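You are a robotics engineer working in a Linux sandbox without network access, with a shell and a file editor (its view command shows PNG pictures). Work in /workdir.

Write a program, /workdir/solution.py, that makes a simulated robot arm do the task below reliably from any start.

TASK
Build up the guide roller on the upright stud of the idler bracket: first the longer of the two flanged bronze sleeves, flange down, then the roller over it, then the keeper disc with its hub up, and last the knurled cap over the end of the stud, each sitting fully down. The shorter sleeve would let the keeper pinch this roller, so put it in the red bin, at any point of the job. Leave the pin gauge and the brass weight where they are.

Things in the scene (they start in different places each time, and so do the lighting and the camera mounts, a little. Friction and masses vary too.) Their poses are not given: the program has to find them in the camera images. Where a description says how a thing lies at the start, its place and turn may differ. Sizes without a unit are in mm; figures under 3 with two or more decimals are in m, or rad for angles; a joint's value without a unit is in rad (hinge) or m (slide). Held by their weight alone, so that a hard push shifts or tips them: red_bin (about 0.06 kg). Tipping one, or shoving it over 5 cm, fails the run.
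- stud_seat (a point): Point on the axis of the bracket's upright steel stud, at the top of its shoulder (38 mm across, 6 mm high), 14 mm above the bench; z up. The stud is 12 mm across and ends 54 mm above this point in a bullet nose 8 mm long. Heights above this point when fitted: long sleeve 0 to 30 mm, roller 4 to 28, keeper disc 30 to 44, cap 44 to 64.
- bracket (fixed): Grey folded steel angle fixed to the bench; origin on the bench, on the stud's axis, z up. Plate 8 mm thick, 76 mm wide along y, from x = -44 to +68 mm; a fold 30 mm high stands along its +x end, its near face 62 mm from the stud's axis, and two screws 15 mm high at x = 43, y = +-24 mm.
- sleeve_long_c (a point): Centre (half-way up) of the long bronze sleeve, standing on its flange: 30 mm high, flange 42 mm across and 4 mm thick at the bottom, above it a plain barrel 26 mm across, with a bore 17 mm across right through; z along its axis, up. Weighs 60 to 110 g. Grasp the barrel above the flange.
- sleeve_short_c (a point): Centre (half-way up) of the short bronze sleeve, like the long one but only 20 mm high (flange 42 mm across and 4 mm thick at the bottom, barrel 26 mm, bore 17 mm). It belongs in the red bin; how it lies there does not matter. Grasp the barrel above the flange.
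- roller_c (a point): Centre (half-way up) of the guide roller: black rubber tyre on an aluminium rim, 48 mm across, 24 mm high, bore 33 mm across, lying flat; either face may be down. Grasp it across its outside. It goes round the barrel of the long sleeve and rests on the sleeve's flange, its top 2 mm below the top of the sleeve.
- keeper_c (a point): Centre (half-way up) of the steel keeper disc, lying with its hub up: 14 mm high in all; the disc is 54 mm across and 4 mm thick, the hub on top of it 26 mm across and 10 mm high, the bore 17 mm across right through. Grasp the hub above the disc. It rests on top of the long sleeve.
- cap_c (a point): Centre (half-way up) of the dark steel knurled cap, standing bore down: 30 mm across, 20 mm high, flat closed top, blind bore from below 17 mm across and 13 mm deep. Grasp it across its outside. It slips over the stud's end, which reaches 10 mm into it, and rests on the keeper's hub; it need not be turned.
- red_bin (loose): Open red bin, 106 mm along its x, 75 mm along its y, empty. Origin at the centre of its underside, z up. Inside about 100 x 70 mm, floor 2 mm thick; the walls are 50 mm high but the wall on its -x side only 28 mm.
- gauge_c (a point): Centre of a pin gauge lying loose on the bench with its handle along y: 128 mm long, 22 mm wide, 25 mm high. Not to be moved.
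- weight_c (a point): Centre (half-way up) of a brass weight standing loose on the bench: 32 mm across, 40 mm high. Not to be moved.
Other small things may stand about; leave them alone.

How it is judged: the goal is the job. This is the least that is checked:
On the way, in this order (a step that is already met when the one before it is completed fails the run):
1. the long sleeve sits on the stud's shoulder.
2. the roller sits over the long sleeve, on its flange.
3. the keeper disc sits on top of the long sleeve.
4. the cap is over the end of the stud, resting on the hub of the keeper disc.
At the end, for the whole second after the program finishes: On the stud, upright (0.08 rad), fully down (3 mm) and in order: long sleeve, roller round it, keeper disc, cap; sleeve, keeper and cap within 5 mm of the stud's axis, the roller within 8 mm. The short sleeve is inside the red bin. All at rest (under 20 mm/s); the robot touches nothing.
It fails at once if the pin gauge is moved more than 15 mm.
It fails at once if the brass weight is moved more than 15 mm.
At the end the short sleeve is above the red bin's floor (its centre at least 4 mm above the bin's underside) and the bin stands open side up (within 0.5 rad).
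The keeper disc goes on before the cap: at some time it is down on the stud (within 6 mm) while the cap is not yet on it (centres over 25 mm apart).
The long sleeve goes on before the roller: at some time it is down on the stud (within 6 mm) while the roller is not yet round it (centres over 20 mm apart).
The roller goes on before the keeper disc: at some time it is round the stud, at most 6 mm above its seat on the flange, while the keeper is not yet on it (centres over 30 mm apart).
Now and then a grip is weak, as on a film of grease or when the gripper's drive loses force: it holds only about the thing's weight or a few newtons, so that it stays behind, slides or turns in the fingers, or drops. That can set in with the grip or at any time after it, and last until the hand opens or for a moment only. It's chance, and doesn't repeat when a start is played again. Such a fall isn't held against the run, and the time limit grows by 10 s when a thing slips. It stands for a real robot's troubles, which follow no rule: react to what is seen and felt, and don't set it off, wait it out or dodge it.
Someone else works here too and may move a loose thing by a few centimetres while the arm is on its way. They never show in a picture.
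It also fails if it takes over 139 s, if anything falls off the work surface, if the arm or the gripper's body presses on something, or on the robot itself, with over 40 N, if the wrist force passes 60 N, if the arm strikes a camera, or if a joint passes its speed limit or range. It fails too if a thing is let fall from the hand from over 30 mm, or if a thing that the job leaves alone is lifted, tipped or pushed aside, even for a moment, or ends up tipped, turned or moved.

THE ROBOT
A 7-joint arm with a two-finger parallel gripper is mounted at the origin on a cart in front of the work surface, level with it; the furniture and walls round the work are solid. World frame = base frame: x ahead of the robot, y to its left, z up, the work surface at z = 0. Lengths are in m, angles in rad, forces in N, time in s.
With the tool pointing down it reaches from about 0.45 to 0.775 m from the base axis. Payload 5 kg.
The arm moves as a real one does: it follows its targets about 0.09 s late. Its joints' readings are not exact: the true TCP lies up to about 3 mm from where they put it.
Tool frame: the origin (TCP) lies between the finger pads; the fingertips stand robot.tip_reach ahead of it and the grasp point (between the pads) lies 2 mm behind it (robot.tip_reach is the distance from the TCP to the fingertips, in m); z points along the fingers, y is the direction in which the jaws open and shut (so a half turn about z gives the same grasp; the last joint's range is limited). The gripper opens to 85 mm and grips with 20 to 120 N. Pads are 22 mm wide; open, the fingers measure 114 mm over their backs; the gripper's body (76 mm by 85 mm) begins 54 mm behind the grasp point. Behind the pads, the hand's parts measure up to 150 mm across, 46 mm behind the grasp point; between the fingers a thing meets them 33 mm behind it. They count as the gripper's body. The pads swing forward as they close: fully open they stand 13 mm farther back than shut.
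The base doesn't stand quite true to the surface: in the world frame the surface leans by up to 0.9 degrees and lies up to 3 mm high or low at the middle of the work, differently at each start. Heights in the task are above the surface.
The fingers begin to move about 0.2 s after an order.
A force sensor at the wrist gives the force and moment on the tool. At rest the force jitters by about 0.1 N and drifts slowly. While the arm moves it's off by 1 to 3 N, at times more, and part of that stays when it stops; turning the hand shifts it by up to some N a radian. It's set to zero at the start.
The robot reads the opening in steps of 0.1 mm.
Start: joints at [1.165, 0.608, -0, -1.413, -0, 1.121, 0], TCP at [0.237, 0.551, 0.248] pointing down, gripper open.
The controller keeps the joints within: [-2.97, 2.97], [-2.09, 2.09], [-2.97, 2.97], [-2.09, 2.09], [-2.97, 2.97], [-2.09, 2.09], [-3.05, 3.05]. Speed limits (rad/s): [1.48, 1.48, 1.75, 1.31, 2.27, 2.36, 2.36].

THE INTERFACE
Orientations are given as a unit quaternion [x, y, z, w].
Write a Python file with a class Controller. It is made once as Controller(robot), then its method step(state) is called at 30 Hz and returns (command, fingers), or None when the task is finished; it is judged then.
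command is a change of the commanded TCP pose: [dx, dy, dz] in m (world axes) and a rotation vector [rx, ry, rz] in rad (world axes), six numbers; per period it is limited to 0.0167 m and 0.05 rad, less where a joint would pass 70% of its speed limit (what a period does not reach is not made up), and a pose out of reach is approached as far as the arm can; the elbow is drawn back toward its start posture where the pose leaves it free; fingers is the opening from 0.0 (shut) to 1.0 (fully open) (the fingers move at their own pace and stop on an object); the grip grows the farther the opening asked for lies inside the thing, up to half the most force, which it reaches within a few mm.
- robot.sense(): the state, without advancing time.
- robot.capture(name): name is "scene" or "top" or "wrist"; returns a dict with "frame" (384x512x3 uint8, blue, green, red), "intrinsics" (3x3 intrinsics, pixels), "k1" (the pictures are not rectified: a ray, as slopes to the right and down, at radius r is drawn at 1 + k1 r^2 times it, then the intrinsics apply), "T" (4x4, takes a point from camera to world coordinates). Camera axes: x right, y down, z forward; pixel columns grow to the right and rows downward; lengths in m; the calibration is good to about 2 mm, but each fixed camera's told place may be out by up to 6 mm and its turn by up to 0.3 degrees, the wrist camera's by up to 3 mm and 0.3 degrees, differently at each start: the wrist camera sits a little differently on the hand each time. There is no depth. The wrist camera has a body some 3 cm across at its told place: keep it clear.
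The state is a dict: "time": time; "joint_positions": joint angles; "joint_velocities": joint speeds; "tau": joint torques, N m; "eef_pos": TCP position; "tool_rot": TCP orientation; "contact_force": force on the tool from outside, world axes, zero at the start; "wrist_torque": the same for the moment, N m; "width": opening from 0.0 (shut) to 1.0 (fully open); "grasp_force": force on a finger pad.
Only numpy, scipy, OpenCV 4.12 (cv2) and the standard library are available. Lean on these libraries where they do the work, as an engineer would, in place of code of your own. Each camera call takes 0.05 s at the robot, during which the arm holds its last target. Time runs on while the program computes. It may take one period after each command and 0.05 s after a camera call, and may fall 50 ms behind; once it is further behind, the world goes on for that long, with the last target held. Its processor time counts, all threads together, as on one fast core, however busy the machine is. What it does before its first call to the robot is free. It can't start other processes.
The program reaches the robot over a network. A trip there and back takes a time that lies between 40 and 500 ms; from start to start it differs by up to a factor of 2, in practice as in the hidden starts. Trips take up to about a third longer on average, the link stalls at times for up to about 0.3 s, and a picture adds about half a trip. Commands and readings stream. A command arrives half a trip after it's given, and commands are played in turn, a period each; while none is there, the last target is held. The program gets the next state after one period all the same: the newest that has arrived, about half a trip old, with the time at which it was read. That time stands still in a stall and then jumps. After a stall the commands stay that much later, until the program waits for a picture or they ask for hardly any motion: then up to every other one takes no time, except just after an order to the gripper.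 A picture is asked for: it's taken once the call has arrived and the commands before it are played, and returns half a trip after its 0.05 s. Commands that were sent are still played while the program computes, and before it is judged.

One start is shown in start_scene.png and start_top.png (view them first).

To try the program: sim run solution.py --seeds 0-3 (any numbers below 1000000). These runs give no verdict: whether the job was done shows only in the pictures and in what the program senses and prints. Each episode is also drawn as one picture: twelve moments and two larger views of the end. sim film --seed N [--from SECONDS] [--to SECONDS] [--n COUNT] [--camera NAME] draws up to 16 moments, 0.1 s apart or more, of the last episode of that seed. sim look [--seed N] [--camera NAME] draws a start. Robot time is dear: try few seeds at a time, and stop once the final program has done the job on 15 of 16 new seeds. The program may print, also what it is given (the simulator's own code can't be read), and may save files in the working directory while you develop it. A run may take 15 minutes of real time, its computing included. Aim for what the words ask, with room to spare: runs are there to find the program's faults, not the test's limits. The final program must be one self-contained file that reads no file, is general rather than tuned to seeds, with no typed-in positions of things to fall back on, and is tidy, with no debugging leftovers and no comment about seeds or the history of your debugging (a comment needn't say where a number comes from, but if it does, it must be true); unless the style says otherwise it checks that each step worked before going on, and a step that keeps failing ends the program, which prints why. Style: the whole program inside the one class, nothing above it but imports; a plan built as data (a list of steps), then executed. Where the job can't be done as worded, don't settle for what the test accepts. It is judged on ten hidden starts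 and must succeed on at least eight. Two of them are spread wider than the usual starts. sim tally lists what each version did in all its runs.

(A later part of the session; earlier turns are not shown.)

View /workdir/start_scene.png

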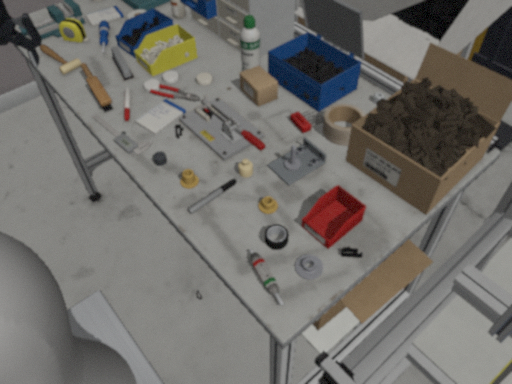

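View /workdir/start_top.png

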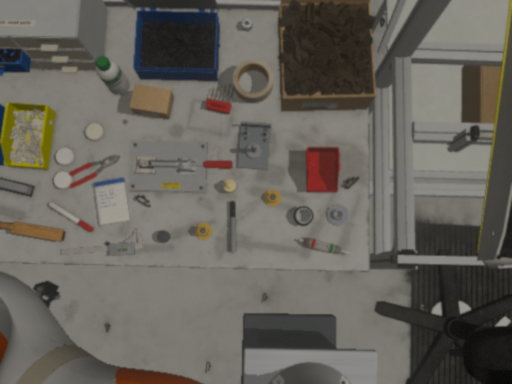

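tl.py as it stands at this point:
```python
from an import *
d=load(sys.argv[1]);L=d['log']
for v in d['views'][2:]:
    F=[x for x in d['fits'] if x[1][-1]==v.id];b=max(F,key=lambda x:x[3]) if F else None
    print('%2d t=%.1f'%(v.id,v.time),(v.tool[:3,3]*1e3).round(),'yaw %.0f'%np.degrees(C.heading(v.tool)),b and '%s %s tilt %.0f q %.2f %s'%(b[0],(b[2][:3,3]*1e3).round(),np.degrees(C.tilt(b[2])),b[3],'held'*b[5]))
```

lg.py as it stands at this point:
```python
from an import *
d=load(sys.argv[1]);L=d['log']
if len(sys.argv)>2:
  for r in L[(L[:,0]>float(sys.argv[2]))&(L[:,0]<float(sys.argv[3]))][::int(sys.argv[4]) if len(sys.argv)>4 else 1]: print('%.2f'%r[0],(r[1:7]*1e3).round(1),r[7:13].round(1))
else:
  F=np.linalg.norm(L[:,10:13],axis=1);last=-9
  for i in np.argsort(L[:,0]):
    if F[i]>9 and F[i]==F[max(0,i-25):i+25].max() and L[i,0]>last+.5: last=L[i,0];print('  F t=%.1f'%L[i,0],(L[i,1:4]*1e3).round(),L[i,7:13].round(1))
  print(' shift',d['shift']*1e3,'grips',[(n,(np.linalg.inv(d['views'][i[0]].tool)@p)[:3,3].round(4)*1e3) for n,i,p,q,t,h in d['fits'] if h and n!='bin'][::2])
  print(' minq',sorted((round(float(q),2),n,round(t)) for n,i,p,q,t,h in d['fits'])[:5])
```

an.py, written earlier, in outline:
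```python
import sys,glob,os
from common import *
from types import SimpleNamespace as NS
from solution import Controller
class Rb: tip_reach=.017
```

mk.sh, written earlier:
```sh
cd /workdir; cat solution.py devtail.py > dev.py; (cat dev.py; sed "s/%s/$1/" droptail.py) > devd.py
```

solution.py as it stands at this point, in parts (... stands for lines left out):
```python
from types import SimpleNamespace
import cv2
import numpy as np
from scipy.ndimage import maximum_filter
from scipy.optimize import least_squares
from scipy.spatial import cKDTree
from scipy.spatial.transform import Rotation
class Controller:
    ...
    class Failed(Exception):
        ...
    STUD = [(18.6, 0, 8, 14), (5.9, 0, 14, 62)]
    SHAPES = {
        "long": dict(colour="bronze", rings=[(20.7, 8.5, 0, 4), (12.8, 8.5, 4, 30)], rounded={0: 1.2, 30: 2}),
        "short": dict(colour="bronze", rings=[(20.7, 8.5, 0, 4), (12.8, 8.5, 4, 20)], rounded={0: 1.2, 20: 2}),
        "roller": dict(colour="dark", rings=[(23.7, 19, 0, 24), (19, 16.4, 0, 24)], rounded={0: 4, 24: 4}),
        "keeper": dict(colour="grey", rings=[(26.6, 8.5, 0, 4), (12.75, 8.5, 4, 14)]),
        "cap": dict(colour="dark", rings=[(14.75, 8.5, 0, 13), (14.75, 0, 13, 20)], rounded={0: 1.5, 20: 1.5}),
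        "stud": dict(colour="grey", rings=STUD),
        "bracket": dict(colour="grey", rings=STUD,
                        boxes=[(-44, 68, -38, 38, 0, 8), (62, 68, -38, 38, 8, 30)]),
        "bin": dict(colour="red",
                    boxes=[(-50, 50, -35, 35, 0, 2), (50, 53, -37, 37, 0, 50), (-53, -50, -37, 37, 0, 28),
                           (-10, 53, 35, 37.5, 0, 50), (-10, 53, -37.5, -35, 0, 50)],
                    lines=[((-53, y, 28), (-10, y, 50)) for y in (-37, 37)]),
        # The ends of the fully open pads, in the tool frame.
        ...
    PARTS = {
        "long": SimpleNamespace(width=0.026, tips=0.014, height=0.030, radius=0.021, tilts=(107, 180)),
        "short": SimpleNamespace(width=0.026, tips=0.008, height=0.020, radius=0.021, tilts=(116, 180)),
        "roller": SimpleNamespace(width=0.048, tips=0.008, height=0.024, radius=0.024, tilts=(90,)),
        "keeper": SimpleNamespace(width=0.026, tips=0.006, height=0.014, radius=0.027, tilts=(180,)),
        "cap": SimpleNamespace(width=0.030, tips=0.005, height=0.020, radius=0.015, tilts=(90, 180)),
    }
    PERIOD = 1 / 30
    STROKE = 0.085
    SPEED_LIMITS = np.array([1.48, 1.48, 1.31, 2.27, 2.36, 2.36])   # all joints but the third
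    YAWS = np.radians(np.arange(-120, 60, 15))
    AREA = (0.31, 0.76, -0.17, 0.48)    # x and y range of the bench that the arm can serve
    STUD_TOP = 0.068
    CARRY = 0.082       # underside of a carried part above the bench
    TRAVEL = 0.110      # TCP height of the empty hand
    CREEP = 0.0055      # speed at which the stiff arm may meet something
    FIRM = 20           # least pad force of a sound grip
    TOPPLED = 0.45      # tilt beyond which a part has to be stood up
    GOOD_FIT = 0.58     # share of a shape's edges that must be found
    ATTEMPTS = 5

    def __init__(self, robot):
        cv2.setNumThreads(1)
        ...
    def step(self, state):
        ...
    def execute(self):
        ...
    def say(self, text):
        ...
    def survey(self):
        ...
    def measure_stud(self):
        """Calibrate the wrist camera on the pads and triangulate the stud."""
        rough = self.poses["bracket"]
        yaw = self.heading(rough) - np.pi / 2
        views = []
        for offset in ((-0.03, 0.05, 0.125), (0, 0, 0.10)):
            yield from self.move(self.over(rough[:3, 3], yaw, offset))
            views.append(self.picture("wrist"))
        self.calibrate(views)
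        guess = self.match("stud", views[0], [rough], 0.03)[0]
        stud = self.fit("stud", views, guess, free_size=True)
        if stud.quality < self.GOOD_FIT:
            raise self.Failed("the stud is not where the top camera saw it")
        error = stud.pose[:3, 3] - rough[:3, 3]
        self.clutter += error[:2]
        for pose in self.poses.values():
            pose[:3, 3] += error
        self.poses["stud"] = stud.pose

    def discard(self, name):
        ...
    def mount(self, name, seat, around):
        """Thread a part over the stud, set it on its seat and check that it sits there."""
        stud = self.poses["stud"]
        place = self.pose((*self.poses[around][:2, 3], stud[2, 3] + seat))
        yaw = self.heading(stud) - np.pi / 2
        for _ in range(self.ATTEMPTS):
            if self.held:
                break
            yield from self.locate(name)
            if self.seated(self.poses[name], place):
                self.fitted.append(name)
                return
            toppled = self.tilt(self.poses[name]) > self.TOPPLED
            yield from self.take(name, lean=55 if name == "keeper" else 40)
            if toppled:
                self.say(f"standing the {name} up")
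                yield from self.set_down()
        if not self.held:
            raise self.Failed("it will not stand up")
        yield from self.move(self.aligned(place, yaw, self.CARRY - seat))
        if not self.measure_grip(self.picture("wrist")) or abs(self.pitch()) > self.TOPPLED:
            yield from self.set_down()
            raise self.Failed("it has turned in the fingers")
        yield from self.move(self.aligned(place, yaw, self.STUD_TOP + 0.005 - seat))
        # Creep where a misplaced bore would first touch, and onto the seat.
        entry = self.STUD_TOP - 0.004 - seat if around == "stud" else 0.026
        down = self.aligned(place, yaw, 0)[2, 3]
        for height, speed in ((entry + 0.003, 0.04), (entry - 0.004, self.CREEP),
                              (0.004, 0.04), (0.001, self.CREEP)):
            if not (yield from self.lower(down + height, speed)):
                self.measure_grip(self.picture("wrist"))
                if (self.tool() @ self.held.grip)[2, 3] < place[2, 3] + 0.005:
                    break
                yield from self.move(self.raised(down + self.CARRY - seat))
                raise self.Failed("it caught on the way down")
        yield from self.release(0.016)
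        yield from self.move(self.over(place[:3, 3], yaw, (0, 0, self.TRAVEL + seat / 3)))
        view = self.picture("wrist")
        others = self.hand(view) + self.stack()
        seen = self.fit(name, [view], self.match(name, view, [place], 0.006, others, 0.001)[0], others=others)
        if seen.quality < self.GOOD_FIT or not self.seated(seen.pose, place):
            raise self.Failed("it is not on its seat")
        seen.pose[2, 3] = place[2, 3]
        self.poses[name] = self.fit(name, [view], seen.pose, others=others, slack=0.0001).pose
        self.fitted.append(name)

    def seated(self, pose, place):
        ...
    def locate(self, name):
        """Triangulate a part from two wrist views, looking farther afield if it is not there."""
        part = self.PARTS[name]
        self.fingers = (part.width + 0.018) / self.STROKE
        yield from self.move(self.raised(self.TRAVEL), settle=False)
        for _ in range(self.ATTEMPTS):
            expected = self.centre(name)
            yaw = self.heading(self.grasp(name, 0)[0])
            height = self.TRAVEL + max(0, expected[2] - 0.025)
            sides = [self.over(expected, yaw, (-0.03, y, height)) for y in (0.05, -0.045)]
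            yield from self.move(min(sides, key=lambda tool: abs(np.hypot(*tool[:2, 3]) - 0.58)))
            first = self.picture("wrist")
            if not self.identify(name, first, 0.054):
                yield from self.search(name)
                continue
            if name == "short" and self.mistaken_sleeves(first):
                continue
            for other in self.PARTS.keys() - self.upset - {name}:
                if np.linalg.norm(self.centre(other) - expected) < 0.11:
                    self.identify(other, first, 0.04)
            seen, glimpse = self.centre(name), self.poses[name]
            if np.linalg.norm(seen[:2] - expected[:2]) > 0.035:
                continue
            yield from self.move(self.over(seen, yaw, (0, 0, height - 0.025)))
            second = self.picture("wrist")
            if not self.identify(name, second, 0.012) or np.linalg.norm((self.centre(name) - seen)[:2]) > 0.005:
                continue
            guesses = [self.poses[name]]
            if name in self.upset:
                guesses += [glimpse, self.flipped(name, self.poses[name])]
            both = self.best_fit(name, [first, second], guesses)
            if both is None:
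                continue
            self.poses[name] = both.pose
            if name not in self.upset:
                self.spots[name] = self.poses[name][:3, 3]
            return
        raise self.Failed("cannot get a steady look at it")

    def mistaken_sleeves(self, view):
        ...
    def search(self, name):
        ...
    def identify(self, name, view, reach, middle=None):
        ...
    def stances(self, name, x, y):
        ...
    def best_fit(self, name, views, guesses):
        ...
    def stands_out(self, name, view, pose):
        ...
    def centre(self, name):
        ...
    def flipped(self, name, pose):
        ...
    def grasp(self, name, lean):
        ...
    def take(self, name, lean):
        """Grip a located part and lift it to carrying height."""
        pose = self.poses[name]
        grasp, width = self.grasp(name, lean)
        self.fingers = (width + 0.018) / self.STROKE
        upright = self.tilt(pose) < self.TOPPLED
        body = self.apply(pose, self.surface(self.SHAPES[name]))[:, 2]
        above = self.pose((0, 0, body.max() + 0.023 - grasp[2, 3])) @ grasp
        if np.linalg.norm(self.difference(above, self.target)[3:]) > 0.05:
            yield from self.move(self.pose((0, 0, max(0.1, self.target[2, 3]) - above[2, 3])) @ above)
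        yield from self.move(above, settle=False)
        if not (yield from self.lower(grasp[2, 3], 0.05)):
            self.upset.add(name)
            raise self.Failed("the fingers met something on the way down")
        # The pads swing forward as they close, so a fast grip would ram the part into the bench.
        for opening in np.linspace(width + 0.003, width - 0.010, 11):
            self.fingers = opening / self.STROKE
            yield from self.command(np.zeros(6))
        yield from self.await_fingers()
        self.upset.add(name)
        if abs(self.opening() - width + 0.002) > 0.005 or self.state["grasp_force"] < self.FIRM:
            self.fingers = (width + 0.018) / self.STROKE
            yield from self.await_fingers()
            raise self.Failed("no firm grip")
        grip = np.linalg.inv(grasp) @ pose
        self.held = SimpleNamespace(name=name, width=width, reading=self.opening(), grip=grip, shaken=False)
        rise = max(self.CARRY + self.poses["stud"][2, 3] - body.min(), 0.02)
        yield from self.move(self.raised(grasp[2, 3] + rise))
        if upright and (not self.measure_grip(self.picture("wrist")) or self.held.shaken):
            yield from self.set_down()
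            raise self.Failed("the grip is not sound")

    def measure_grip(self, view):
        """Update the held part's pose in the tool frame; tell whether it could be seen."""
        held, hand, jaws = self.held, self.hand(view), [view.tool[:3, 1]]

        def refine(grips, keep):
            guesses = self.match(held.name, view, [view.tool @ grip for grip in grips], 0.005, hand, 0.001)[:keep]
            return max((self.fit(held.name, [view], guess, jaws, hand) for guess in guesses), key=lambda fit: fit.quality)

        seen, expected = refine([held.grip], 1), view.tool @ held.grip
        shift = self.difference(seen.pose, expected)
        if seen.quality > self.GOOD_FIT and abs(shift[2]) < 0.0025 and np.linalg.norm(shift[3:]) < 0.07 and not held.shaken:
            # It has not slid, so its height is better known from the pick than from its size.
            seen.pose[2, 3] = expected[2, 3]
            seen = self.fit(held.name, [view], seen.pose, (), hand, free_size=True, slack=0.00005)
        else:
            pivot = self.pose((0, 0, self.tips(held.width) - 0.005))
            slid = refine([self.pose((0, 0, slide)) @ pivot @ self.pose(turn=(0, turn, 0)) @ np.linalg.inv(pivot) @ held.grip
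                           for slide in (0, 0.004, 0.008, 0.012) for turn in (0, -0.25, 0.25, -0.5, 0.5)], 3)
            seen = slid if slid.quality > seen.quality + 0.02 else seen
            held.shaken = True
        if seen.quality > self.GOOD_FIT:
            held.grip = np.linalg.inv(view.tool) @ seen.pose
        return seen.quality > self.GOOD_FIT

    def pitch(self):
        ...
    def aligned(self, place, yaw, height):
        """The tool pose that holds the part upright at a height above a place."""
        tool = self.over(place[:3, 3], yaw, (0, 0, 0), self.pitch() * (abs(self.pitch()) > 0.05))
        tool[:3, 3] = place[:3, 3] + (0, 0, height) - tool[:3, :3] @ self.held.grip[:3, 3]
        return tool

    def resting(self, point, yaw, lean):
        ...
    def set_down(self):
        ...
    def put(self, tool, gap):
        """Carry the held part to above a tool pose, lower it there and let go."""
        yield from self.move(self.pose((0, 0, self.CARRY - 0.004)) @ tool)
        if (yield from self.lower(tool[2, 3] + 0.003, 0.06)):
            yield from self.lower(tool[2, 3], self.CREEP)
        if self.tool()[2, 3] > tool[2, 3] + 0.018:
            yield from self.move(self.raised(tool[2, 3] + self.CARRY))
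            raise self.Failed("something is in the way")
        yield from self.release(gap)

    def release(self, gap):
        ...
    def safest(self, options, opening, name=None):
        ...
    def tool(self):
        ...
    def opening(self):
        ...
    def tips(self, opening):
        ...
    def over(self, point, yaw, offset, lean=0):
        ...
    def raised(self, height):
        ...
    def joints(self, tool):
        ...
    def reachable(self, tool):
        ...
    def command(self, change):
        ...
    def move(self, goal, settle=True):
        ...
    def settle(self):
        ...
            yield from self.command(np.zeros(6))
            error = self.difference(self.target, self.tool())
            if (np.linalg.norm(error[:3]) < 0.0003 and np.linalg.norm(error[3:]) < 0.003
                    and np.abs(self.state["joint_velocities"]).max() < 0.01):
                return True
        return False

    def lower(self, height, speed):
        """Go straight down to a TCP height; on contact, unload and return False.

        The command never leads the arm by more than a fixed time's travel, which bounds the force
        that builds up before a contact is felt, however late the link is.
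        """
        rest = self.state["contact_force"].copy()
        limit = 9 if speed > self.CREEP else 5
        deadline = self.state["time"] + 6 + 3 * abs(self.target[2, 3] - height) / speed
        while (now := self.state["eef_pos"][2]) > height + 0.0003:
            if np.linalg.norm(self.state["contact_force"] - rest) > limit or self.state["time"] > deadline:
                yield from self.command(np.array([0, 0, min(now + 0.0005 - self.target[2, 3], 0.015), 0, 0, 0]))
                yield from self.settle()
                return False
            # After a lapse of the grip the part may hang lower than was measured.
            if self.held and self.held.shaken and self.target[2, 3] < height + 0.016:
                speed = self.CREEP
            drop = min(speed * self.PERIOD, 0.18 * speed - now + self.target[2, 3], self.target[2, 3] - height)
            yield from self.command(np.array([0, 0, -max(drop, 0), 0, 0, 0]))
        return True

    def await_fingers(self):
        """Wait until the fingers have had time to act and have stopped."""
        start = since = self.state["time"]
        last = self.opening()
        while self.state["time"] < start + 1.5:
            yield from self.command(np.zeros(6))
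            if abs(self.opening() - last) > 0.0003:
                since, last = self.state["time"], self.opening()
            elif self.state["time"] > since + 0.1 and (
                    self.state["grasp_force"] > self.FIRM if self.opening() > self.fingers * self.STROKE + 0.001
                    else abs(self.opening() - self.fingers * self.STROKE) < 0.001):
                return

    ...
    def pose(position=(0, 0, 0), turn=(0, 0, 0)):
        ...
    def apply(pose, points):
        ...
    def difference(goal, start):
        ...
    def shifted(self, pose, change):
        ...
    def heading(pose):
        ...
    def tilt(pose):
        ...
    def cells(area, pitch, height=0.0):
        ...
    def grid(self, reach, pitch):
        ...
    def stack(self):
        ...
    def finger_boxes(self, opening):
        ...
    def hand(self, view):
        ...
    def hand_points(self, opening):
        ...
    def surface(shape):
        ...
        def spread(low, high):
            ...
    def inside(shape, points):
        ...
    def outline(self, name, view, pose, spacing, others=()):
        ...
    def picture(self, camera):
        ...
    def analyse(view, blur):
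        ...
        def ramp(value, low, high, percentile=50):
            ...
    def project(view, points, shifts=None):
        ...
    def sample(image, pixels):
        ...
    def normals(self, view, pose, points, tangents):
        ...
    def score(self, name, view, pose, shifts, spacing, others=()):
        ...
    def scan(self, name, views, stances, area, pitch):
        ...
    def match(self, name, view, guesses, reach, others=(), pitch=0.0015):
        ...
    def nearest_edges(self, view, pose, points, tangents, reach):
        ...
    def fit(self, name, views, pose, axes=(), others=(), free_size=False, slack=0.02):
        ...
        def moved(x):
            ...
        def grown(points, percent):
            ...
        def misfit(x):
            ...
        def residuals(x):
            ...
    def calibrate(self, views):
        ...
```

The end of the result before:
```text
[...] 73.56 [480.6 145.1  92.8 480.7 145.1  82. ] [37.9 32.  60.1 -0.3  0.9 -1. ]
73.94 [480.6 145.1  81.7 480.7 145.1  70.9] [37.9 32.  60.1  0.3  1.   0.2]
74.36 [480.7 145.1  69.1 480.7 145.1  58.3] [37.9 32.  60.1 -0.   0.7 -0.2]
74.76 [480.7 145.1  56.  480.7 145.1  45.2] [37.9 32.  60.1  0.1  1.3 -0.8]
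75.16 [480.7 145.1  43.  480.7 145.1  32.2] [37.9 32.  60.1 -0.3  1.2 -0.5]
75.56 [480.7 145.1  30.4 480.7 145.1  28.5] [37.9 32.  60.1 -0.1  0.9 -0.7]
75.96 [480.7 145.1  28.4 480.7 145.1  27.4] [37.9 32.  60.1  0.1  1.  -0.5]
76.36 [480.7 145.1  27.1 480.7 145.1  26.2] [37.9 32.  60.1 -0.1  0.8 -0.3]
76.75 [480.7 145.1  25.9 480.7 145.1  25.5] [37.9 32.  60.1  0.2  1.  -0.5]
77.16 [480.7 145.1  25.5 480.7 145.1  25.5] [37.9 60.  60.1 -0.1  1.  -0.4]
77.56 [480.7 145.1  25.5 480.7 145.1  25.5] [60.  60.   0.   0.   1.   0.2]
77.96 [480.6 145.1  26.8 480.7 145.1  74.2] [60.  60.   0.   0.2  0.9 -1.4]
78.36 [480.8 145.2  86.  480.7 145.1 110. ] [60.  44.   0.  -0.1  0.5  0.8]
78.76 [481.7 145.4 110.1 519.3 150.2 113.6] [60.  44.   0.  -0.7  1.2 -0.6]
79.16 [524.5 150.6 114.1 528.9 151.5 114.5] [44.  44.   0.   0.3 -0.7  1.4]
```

```bash
cd /workdir; python3 - <<'E'
s=open('solution.py').read()
def rep(a,b,n=1):
    global s
    assert s.count(a)==n,(s.count(a),a); s=s.replace(a,b)
rep('''    CREEP = 0.0055      # speed at which the stiff arm may meet something
''','''    LOOK = 0.100        # TCP height for measuring with the wrist camera
    # Ways down, as (speed, how far the command may lead the arm). The arm is stiff, so the lead
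    # sets the force that builds up before a contact is felt, however late the link is.
    BRISK, WARY, CREEP = (0.06, 0.02), (0.012, 0.002), (0.0055, 0.001)
''')
rep("for offset in ((-0.03, 0.05, 0.125), (0, 0, 0.10)):","for offset in ((-0.03, 0.05, self.TRAVEL), (0, 0, self.TRAVEL)):")
rep('''        for height, speed in ((entry + 0.003, 0.04), (entry - 0.004, self.CREEP),
                              (0.004, 0.04), (0.001, self.CREEP)):
            if not (yield from self.lower(down + height, speed)):''','''        for height, pace in ((entry + 0.003, self.BRISK), (entry - 0.004, self.WARY),
                             (0.004, self.BRISK), (0.001, self.CREEP)):
            if not (yield from self.lower(down + height, pace)):''')
rep("# Creep where a misplaced bore would first touch, and onto the seat.","# Slow down where a misplaced bore would first touch, and onto the seat.")
rep("height = self.TRAVEL + max(0, expected[2] - 0.025)","height = self.LOOK + max(0, expected[2] - 0.03)")
rep("if np.linalg.norm(seen[:2] - expected[:2]) > 0.035:","if np.linalg.norm(seen - expected) > 0.04:")
rep("(0, 0, height - 0.025)","(0, 0, height)")
rep("self.identify(name, first, 0.054)","self.identify(name, first, 0.07)")
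rep("self.lower(grasp[2, 3], 0.05)","self.lower(grasp[2, 3], self.BRISK)")
rep("self.lower(tool[2, 3] + 0.003, 0.06)","self.lower(tool[2, 3] + 0.002, self.BRISK)")
rep("self.lower(tool[2, 3], self.CREEP)","self.lower(tool[2, 3], self.WARY)")
rep("abs(shift[2]) < 0.0025","abs(shift[2]) < 0.003")
a=s.index('    def lower(self');b=s.index('    def await_fingers')
s=s[:a]+'''    def lower(self, height, pace):
        """Go straight down to a TCP height; on contact, unload and return False."""
        rest = self.state["contact_force"].copy()
        limit = 10 if pace is self.BRISK else 6
        deadline = self.state["time"] + 12
        while (now := self.state["eef_pos"][2]) > height + 0.0004:
            if np.linalg.norm(self.state["contact_force"] - rest) > limit or self.state["time"] > deadline:
                yield from self.command(np.array([0, 0, min(now + 0.0005 - self.target[2, 3], 0.015), 0, 0, 0]))
                yield from self.settle()
                return False
            # After a lapse of the grip the part may hang lower than was measured.
            unsure = self.held and self.held.shaken and self.target[2, 3] < height + 0.014
            speed, lead = self.CREEP if unsure else pace
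            drop = min(speed * self.PERIOD, lead - now + self.target[2, 3], self.target[2, 3] - height)
            yield from self.command(np.array([0, 0, -max(drop, 0), 0, 0, 0]))
        return True

'''+s[b:]
open('solution.py','w').write(s)
E
python3 - <<'E'
s=open('/workdir/droptail.py').read()
s=s.replace("            if a:\n","""            if a=='lay':
                g=np.array([.5,0,0]); best=None
                p=s.spots[name]
                yield from s.put(s.safest([(s.resting(p+(0,0,.012),y,np.radians(l)),0) for y in s.YAWS for l in(-66,66)],.05),.018)
                raise s.Failed('TEST laid down')
            if a:
""")
open('/workdir/droptail.py','w').write(s)
E
sh mk.sh "dict(cap=80)"; sim run devd.py --seeds 11;  sh mk.sh "dict(short='lay',cap='lay')"; sim run devd.py --seeds 13
```

```text
seed 11: stopped at 139.01 s: out of time (139.01 s, 4.12 s of it while the program computed)
  peaks (forces smoothed over 0.04 s; joint_speed as a share of its limit): {'wrist_N': 18.52, 'joint_speed': 0.65}
  printed:
       0.0 s  survey: done
    tag 035f53a0_17727
       6.0 s  measure_stud: done
      22.6 s  discard short: done
      38.4 s  mount long: done
      60.2 s  mount roller: done
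      71.4 s  mount keeper: done
      85.3 s  mount cap: TEST drop at lean
      88.8 s  searching for the cap
      99.9 s  standing the cap up
     113.6 s  standing the cap up
     126.6 s  standing the cap up
seed 11 drawn, picture: /workdir/pics/film_32_11.png
1 run
seed 13: stopped at 99.72 s: the arm or the gripper's body pressed on something with over 40 N (gripper body on red_bin_c2) (99.72 s, 1.96 s of it while the program computed)
  peaks (forces smoothed over 0.04 s; joint_speed as a share of its limit): {'wrist_N': 40.34, 'joint_speed': 0.63}; upsets: ['sleeve_long was moved 32 mm at 1.2 s']
  printed:
       0.0 s  survey: done
    tag 03608e10_17938
       6.1 s  measure_stud: done
      19.2 s  discard short: TEST laid down
      40.1 s  discard short: done
      55.3 s  mount long: done
      61.8 s  mount roller: no firm grip
      75.0 s  mount roller: done
      88.7 s  mount keeper: done
seed 13 drawn, picture: /workdir/pics/film_33_13.png
1 run
```

```bash
cd /workdir; python3 tl.py 035f53a0; python3 lg.py 035f53a0; python3 tl.py 03608e10; python3 lg.py 03608e10; python3 lg.py 03608e10 96 100 8; python3 - <<'E'
from an import *
d=load('035f53a0');ims=[]
for v in d['views']:
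    if v.time>95:
        F=[x for x in d['fits'] if x[1][-1]==v.id and x[0]=='cap'];print(v.id,[(len(x[1]),round(np.degrees(C.tilt(x[2]))),round(np.degrees(np.arctan2(x[2][1,2],x[2][0,2]))),round(float(x[3]),2)) for x in F])
        b=max(F,key=lambda x:x[3]);x,y=C.project(v,C.apply(b[2],np.array([0,0,.01]))).astype(int)
        im=cv2.getRectSubPix(v.frame,(100,100),(float(x),float(y)));ims.append(cv2.resize((255*(im/255)**.6).astype('u1'),(400,400)))
while len(ims)%4: ims.append(ims[0]*0)
cv2.imwrite('m.png',np.vstack([np.hstack(ims[i:i+4]) for i in range(0,len(ims),4)]))
E
```

View /workdir/m.png

View /workdir/pics/film_33_13.png

```text
 2 t=3.9 [575. 187. 110.] yaw -99 None
 3 t=6.0 [620. 150. 110.] yaw -99 pads [-2.  2.  2.] tilt 0 q 0.98 
 4 t=8.7 [461. -11. 100.] yaw 30 cap [478. -31.   0.] tilt 0 q 0.95 
 5 t=9.7 [460.  43. 100.] yaw 30 short [461.  43.  -1.] tilt 0 q 0.95 
 6 t=13.1 [460.  43. 107.] yaw 30 short [460.  43.  83.] tilt 1 q 0.85 held
 7 t=16.3 [623.  71. 170.] yaw -90 short [623.  70. 145.] tilt 1 q 0.84 held
 8 t=22.6 [628.  38. 130.] yaw -91 None
 9 t=25.1 [530. 139. 100.] yaw -120 long [478. 137.  -1.] tilt 0 q 0.92 
10 t=26.9 [478. 137. 100.] yaw -120 long [479. 137.  -1.] tilt 0 q 0.93 
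11 t=30.0 [479. 137. 114.] yaw -120 long [479. 137.  83.] tilt 1 q 0.84 held
12 t=32.5 [628. 150. 113.] yaw -99 long [628. 151.  83.] tilt 1 q 0.84 held
13 t=38.4 [628. 151. 115.] yaw -99 long [628. 150.  15.] tilt 0 q 0.89 
14 t=42.0 [455. 302. 100.] yaw 45 roller [442. 358.  -3.] tilt 0 q 0.91 
15 t=43.9 [442. 358. 100.] yaw 45 roller [442. 358.  -3.] tilt 0 q 0.91 
16 t=48.2 [442. 358. 106.] yaw 45 roller [442. 359.  83.] tilt 0 q 0.85 held
17 t=51.9 [628. 150. 106.] yaw -99 roller [628. 150.  83.] tilt 0 q 0.84 held
18 t=60.2 [628. 150. 116.] yaw -99 roller [627. 149.  19.] tilt 0 q 0.91 
19 t=61.6 [456. 292. 100.] yaw -90 keeper [411. 265.  -3.] tilt 0 q 0.91 
20 t=62.4 [411. 265. 100.] yaw -90 keeper [411. 265.  -2.] tilt 0 q 0.89 
21 t=65.5 [412. 265. 106.] yaw -90 keeper [412. 265.  82.] tilt 0 q 0.89 held
22 t=67.2 [628. 150. 105.] yaw -99 keeper [628. 151.  82.] tilt 0 q 0.78 held
23 t=71.4 [628. 151. 125.] yaw -99 keeper [628. 150.  45.] tilt 0 q 0.92 
24 t=75.2 [477. -89. 100.] yaw 30 cap [477. -32.   0.] tilt 0 q 0.99 
25 t=77.0 [477. -32. 100.] yaw 30 cap [478. -31.   1.] tilt 0 q 0.98 
26 t=81.0 [477. -32. 104.] yaw 30 cap [478. -31.  84.] tilt 0 q 0.94 held
27 t=88.8 [522.   9. 157.] yaw -90 cap [545.   6.  16.] tilt 90 q 0.54 
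28 t=90.2 [457. -31. 250.] yaw -90 cap [497. -93.  23.] tilt 89 q 0.90 
29 t=93.3 [521. -50. 100.] yaw -52 cap [497. -93.  13.] tilt 91 q 0.85 
30 t=95.3 [ 503. -101.  100.] yaw -52 cap [497. -92.  13.] tilt 91 q 0.94 
31 t=107.8 [447. 306. 100.] yaw -75 cap [405. 280.   0.] tilt 1 q 0.95 
32 t=108.7 [405. 280. 100.] yaw -75 cap [405. 280.  -0.] tilt 1 q 0.98 
33 t=120.8 [456. 296. 100.] yaw -89 cap [412. 248.   0.] tilt 1 q 0.97 
34 t=121.9 [412. 248. 100.] yaw -89 cap [412. 248.  -0.] tilt 1 q 0.99 
35 t=133.6 [447. 304. 100.] yaw -75 cap [410. 286.   0.] tilt 1 q 0.98 
36 t=134.5 [410. 286. 100.] yaw -75 cap [410. 286.  -0.] tilt 1 q 0.99 
  F t=11.4 [460.  43.  23.] [23.8 16.  49.3 -4.4 -0.3 21. ]
  F t=28.8 [479. 137.  30.] [23.5 16.  46.5 -3.1  0.1 13.6]
  F t=46.0 [442. 358.  20.] [45.3 38.  58.4 -4.8 -3.3 22.6]
  F t=64.3 [412. 265.  21.] [22.9 16.  47.5 -2.9 -1.3 20.3]
  F t=78.8 [477. -32.  20.] [27.8 20.  50.3 -4.5  0.3 20.2]
  F t=112.4 [404. 277.  23.] [27.7 20.  48.8 -1.3 -3.9 17.1]
  F t=125.5 [409. 250.  23.] [27.  20.  58.4 -3.6  1.7 10.1]
 shift [ 2.3724 -2.1502 -2.015 ] grips [('short', array([ 0.6, -0.3, 23.6])), ('short', array([ 0.7, -0.2, 23.5])), ('long', array([-0.5, -0.4, 30.6])), ('long', array([-0.5, -0.3, 30.6])), ('roller', array([ 0.2, -0.3, 22.7])), ('roller', array([ 0.2, -0.2, 22.7])), ('keeper', array([-0.6, -0.1, 23.5])), ('keeper', array([-0.8, -0.2, 23.7])), ('cap', array([ 0.9, -0.3, 20.6]))]
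 minq [(0.16, 'cap', 108), (0.16, 'cap', 134), (0.29, 'cap', 121), (0.35, 'cap', 89), (0.35, 'cap', 109)]
 2 t=4.1 [578. -51. 110.] yaw -73 None
 3 t=6.1 [635. -65. 110.] yaw -73 stud [631. -68.   1.] tilt 0 q 0.92 
 4 t=8.6 [492.   7. 100.] yaw -30 cap [563.  10.   3.] tilt 0 q 1.00 
 5 t=9.6 [495. -49. 100.] yaw -30 short [495. -49.   2.] tilt 0 q 0.94 
 6 t=12.5 [495. -49. 108.] yaw -30 short [494. -49.  84.] tilt 1 q 0.81 held
 7 t=22.2 [545. -34. 110.] yaw -105 cap [564.   9.   2.] tilt 0 q 0.97 
 8 t=24.4 [499. -23. 110.] yaw -105 short [499. -22.   2.] tilt 1 q 0.86 
 9 t=31.1 [499. -23. 108.] yaw -30 short [498. -22.  83.] tilt 1 q 0.81 held
10 t=34.0 [546. 131. 170.] yaw -99 short [546. 132. 145.] tilt 1 q 0.79 held
11 t=40.1 [545. 101. 130.] yaw -101 None
12 t=42.0 [435. 394. 100.] yaw -90 long [375. 337.   5.] tilt 0 q 0.92 
13 t=43.0 [375. 337. 100.] yaw -90 long [375. 337.   5.] tilt 0 q 0.92 
14 t=47.6 [375. 337. 114.] yaw -75 long [375. 338.  83.] tilt 0 q 0.84 held
15 t=50.5 [631. -69. 114.] yaw -73 long [631. -68.  83.] tilt 0 q 0.85 held
16 t=55.3 [631. -68. 115.] yaw -73 long [631. -69.  16.] tilt 0 q 0.90 
17 t=57.1 [476. 348. 100.] yaw -75 roller [440. 307.   5.] tilt 0 q 0.92 
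18 t=58.1 [440. 307. 100.] yaw -75 roller [439. 307.   4.] tilt 0 q 0.92 
19 t=63.3 [475. 348. 100.] yaw -75 roller [440. 307.   5.] tilt 1 q 0.90 
20 t=64.6 [440. 307. 100.] yaw -75 roller [439. 307.   4.] tilt 1 q 0.92 
21 t=67.8 [439. 307. 106.] yaw -75 roller [439. 308.  83.] tilt 1 q 0.86 held
22 t=70.2 [631. -70. 106.] yaw -73 roller [631. -69.  83.] tilt 1 q 0.87 held
23 t=75.0 [631. -69. 116.] yaw -73 roller [630. -70.  19.] tilt 0 q 0.90 
24 t=77.0 [423. 154. 100.] yaw -30 keeper [427.  99.   2.] tilt 0 q 0.88 
25 t=77.8 [427.  99. 100.] yaw -30 keeper [427.  99.   2.] tilt 0 q 0.91 
26 t=80.6 [427.  99. 106.] yaw -30 keeper [427. 100.  83.] tilt 1 q 0.82 held
27 t=83.5 [631. -69. 106.] yaw -73 keeper [631. -68.  83.] tilt 1 q 0.73 held
28 t=88.7 [631. -68. 125.] yaw -73 keeper [631. -69.  45.] tilt 0 q 0.80 
29 t=90.1 [609.  39. 100.] yaw -90 cap [564.  10.   3.] tilt 0 q 0.94 
30 t=92.0 [564.  10. 100.] yaw -90 cap [564.  10.   2.] tilt 0 q 0.95 
31 t=95.2 [564.  10. 105.] yaw -90 cap [564.  10.  83.] tilt 0 q 0.90 held
  F t=11.4 [495. -49.  26.] [23.  16.  55.1 -2.4  1.1 21.2]
  F t=28.9 [499. -23.  27.] [23.6 16.  37.1 -2.5  0.5 16.4]
  F t=41.4 [453. 347. 105.] [44.  44.   0.  -1.8  9.2 -1.4]
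  F t=46.5 [375. 337.  35.] [23.5 16.  47.3 -0.1 -1.6 13.8]
  F t=59.9 [440. 307.  27.] [45.7 38.  51.8 -1.5 -2.2 24.5]
  F t=66.7 [439. 307.  27.] [45.5 38.  44.3 -0.7 -0.9 16.5]
  F t=79.5 [427.  99.  26.] [22.5 16.  57.1 -2.7 -0.2 21.3]
  F t=94.0 [564.  10.  23.] [27.4 20.  58.3 -0.3 -0.4 11.2]
 shift [ 0.1417 -2.7629  0.1308] grips [('short', array([-0.4, -0.2, 24.4])), ('short', array([-0.8, -0.1, 25.1])), ('short', array([-0.8, -0. , 25.3])), ('long', array([-0.7, -0.2, 30.9])), ('long', array([-0.7, -0.2, 30.8])), ('roller', array([-0.8,  0. , 23.2])), ('roller', array([-0.9,  0. , 23.3])), ('keeper', array([-0.8, -0.2, 23.1])), ('keeper', array([-0.5, -0.2, 22.8])), ('cap', array([-0.3, -0.2, 21. ]))]
 minq [(0.22, 'roller', 65), (0.32, 'roller', 65), (0.32, 'roller', 65), (0.34, 'short', 24), (0.36, 'roller', 63)]
96.02 [564.4  11.2 106.3 565.1  12.2 107.6] [27.3 20.  59.1  1.   0.1 -0.7]
96.28 [565.3  12.7 108.  565.9  13.6 109.2] [27.3 20.  59.1  1.5  0.4  0.2]
96.54 [566.1  14.  109.6 566.6  15.  110.9] [27.3 20.  59.1  1.9  0.6 -1. ]
96.82 [566.9  15.4 111.4 567.4  16.4 112.6] [27.3 20.  59.1  1.6  0.4 -1.4]
97.08 [567.8  16.8 113.1 568.   17.5 113.9] [27.3 20.  59.1  1.5  0.5 -1.2]
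97.35 [568.   17.5 113.6 568.1  17.6 114. ] [27.3 20.  59.1  2.1  0.6 -1.3]
97.62 [568.1  17.6 114.  568.1  17.6 114. ] [27.3 20.  59.1  1.8  0.6 -1.1]
30 [(1, 91, -53, 0.94), (1, 89, 127, 0.85), (1, 13, 111, 0.46), (1, 88, -143, 0.51), (2, 89, 128, 0.78), (2, 89, 128, 0.78), (2, 91, -53, 0.89)]
31 [(1, 1, 135, 0.95), (1, 179, -46, 0.93), (1, 90, -125, 0.65), (1, 89, 83, 0.16)]
32 [(1, 1, 127, 0.98), (1, 179, -52, 0.93), (1, 93, -36, 0.44), (1, 93, -1, 0.35), (2, 179, -48, 0.94), (2, 179, -50, 0.94), (2, 1, 125, 0.97)]
33 [(1, 1, 120, 0.97), (1, 179, -39, 0.89), (1, 93, 90, 0.29), (1, 90, -139, 0.64)]
34 [(1, 1, 122, 0.99), (1, 179, -62, 0.94), (1, 90, -38, 0.35), (1, 89, 176, 0.35), (2, 179, -49, 0.91), (2, 179, -50, 0.91), (2, 1, 124, 0.97)]
35 [(1, 1, 120, 0.98), (1, 179, -52, 0.94), (1, 90, -125, 0.65), (1, 84, 92, 0.16)]
36 [(1, 1, 122, 0.98), (1, 179, -54, 0.94), (1, 90, -160, 0.48), (1, 93, -96, 0.37), (2, 179, -54, 0.94), (2, 179, -54, 0.94), (2, 1, 118, 0.99)]
```

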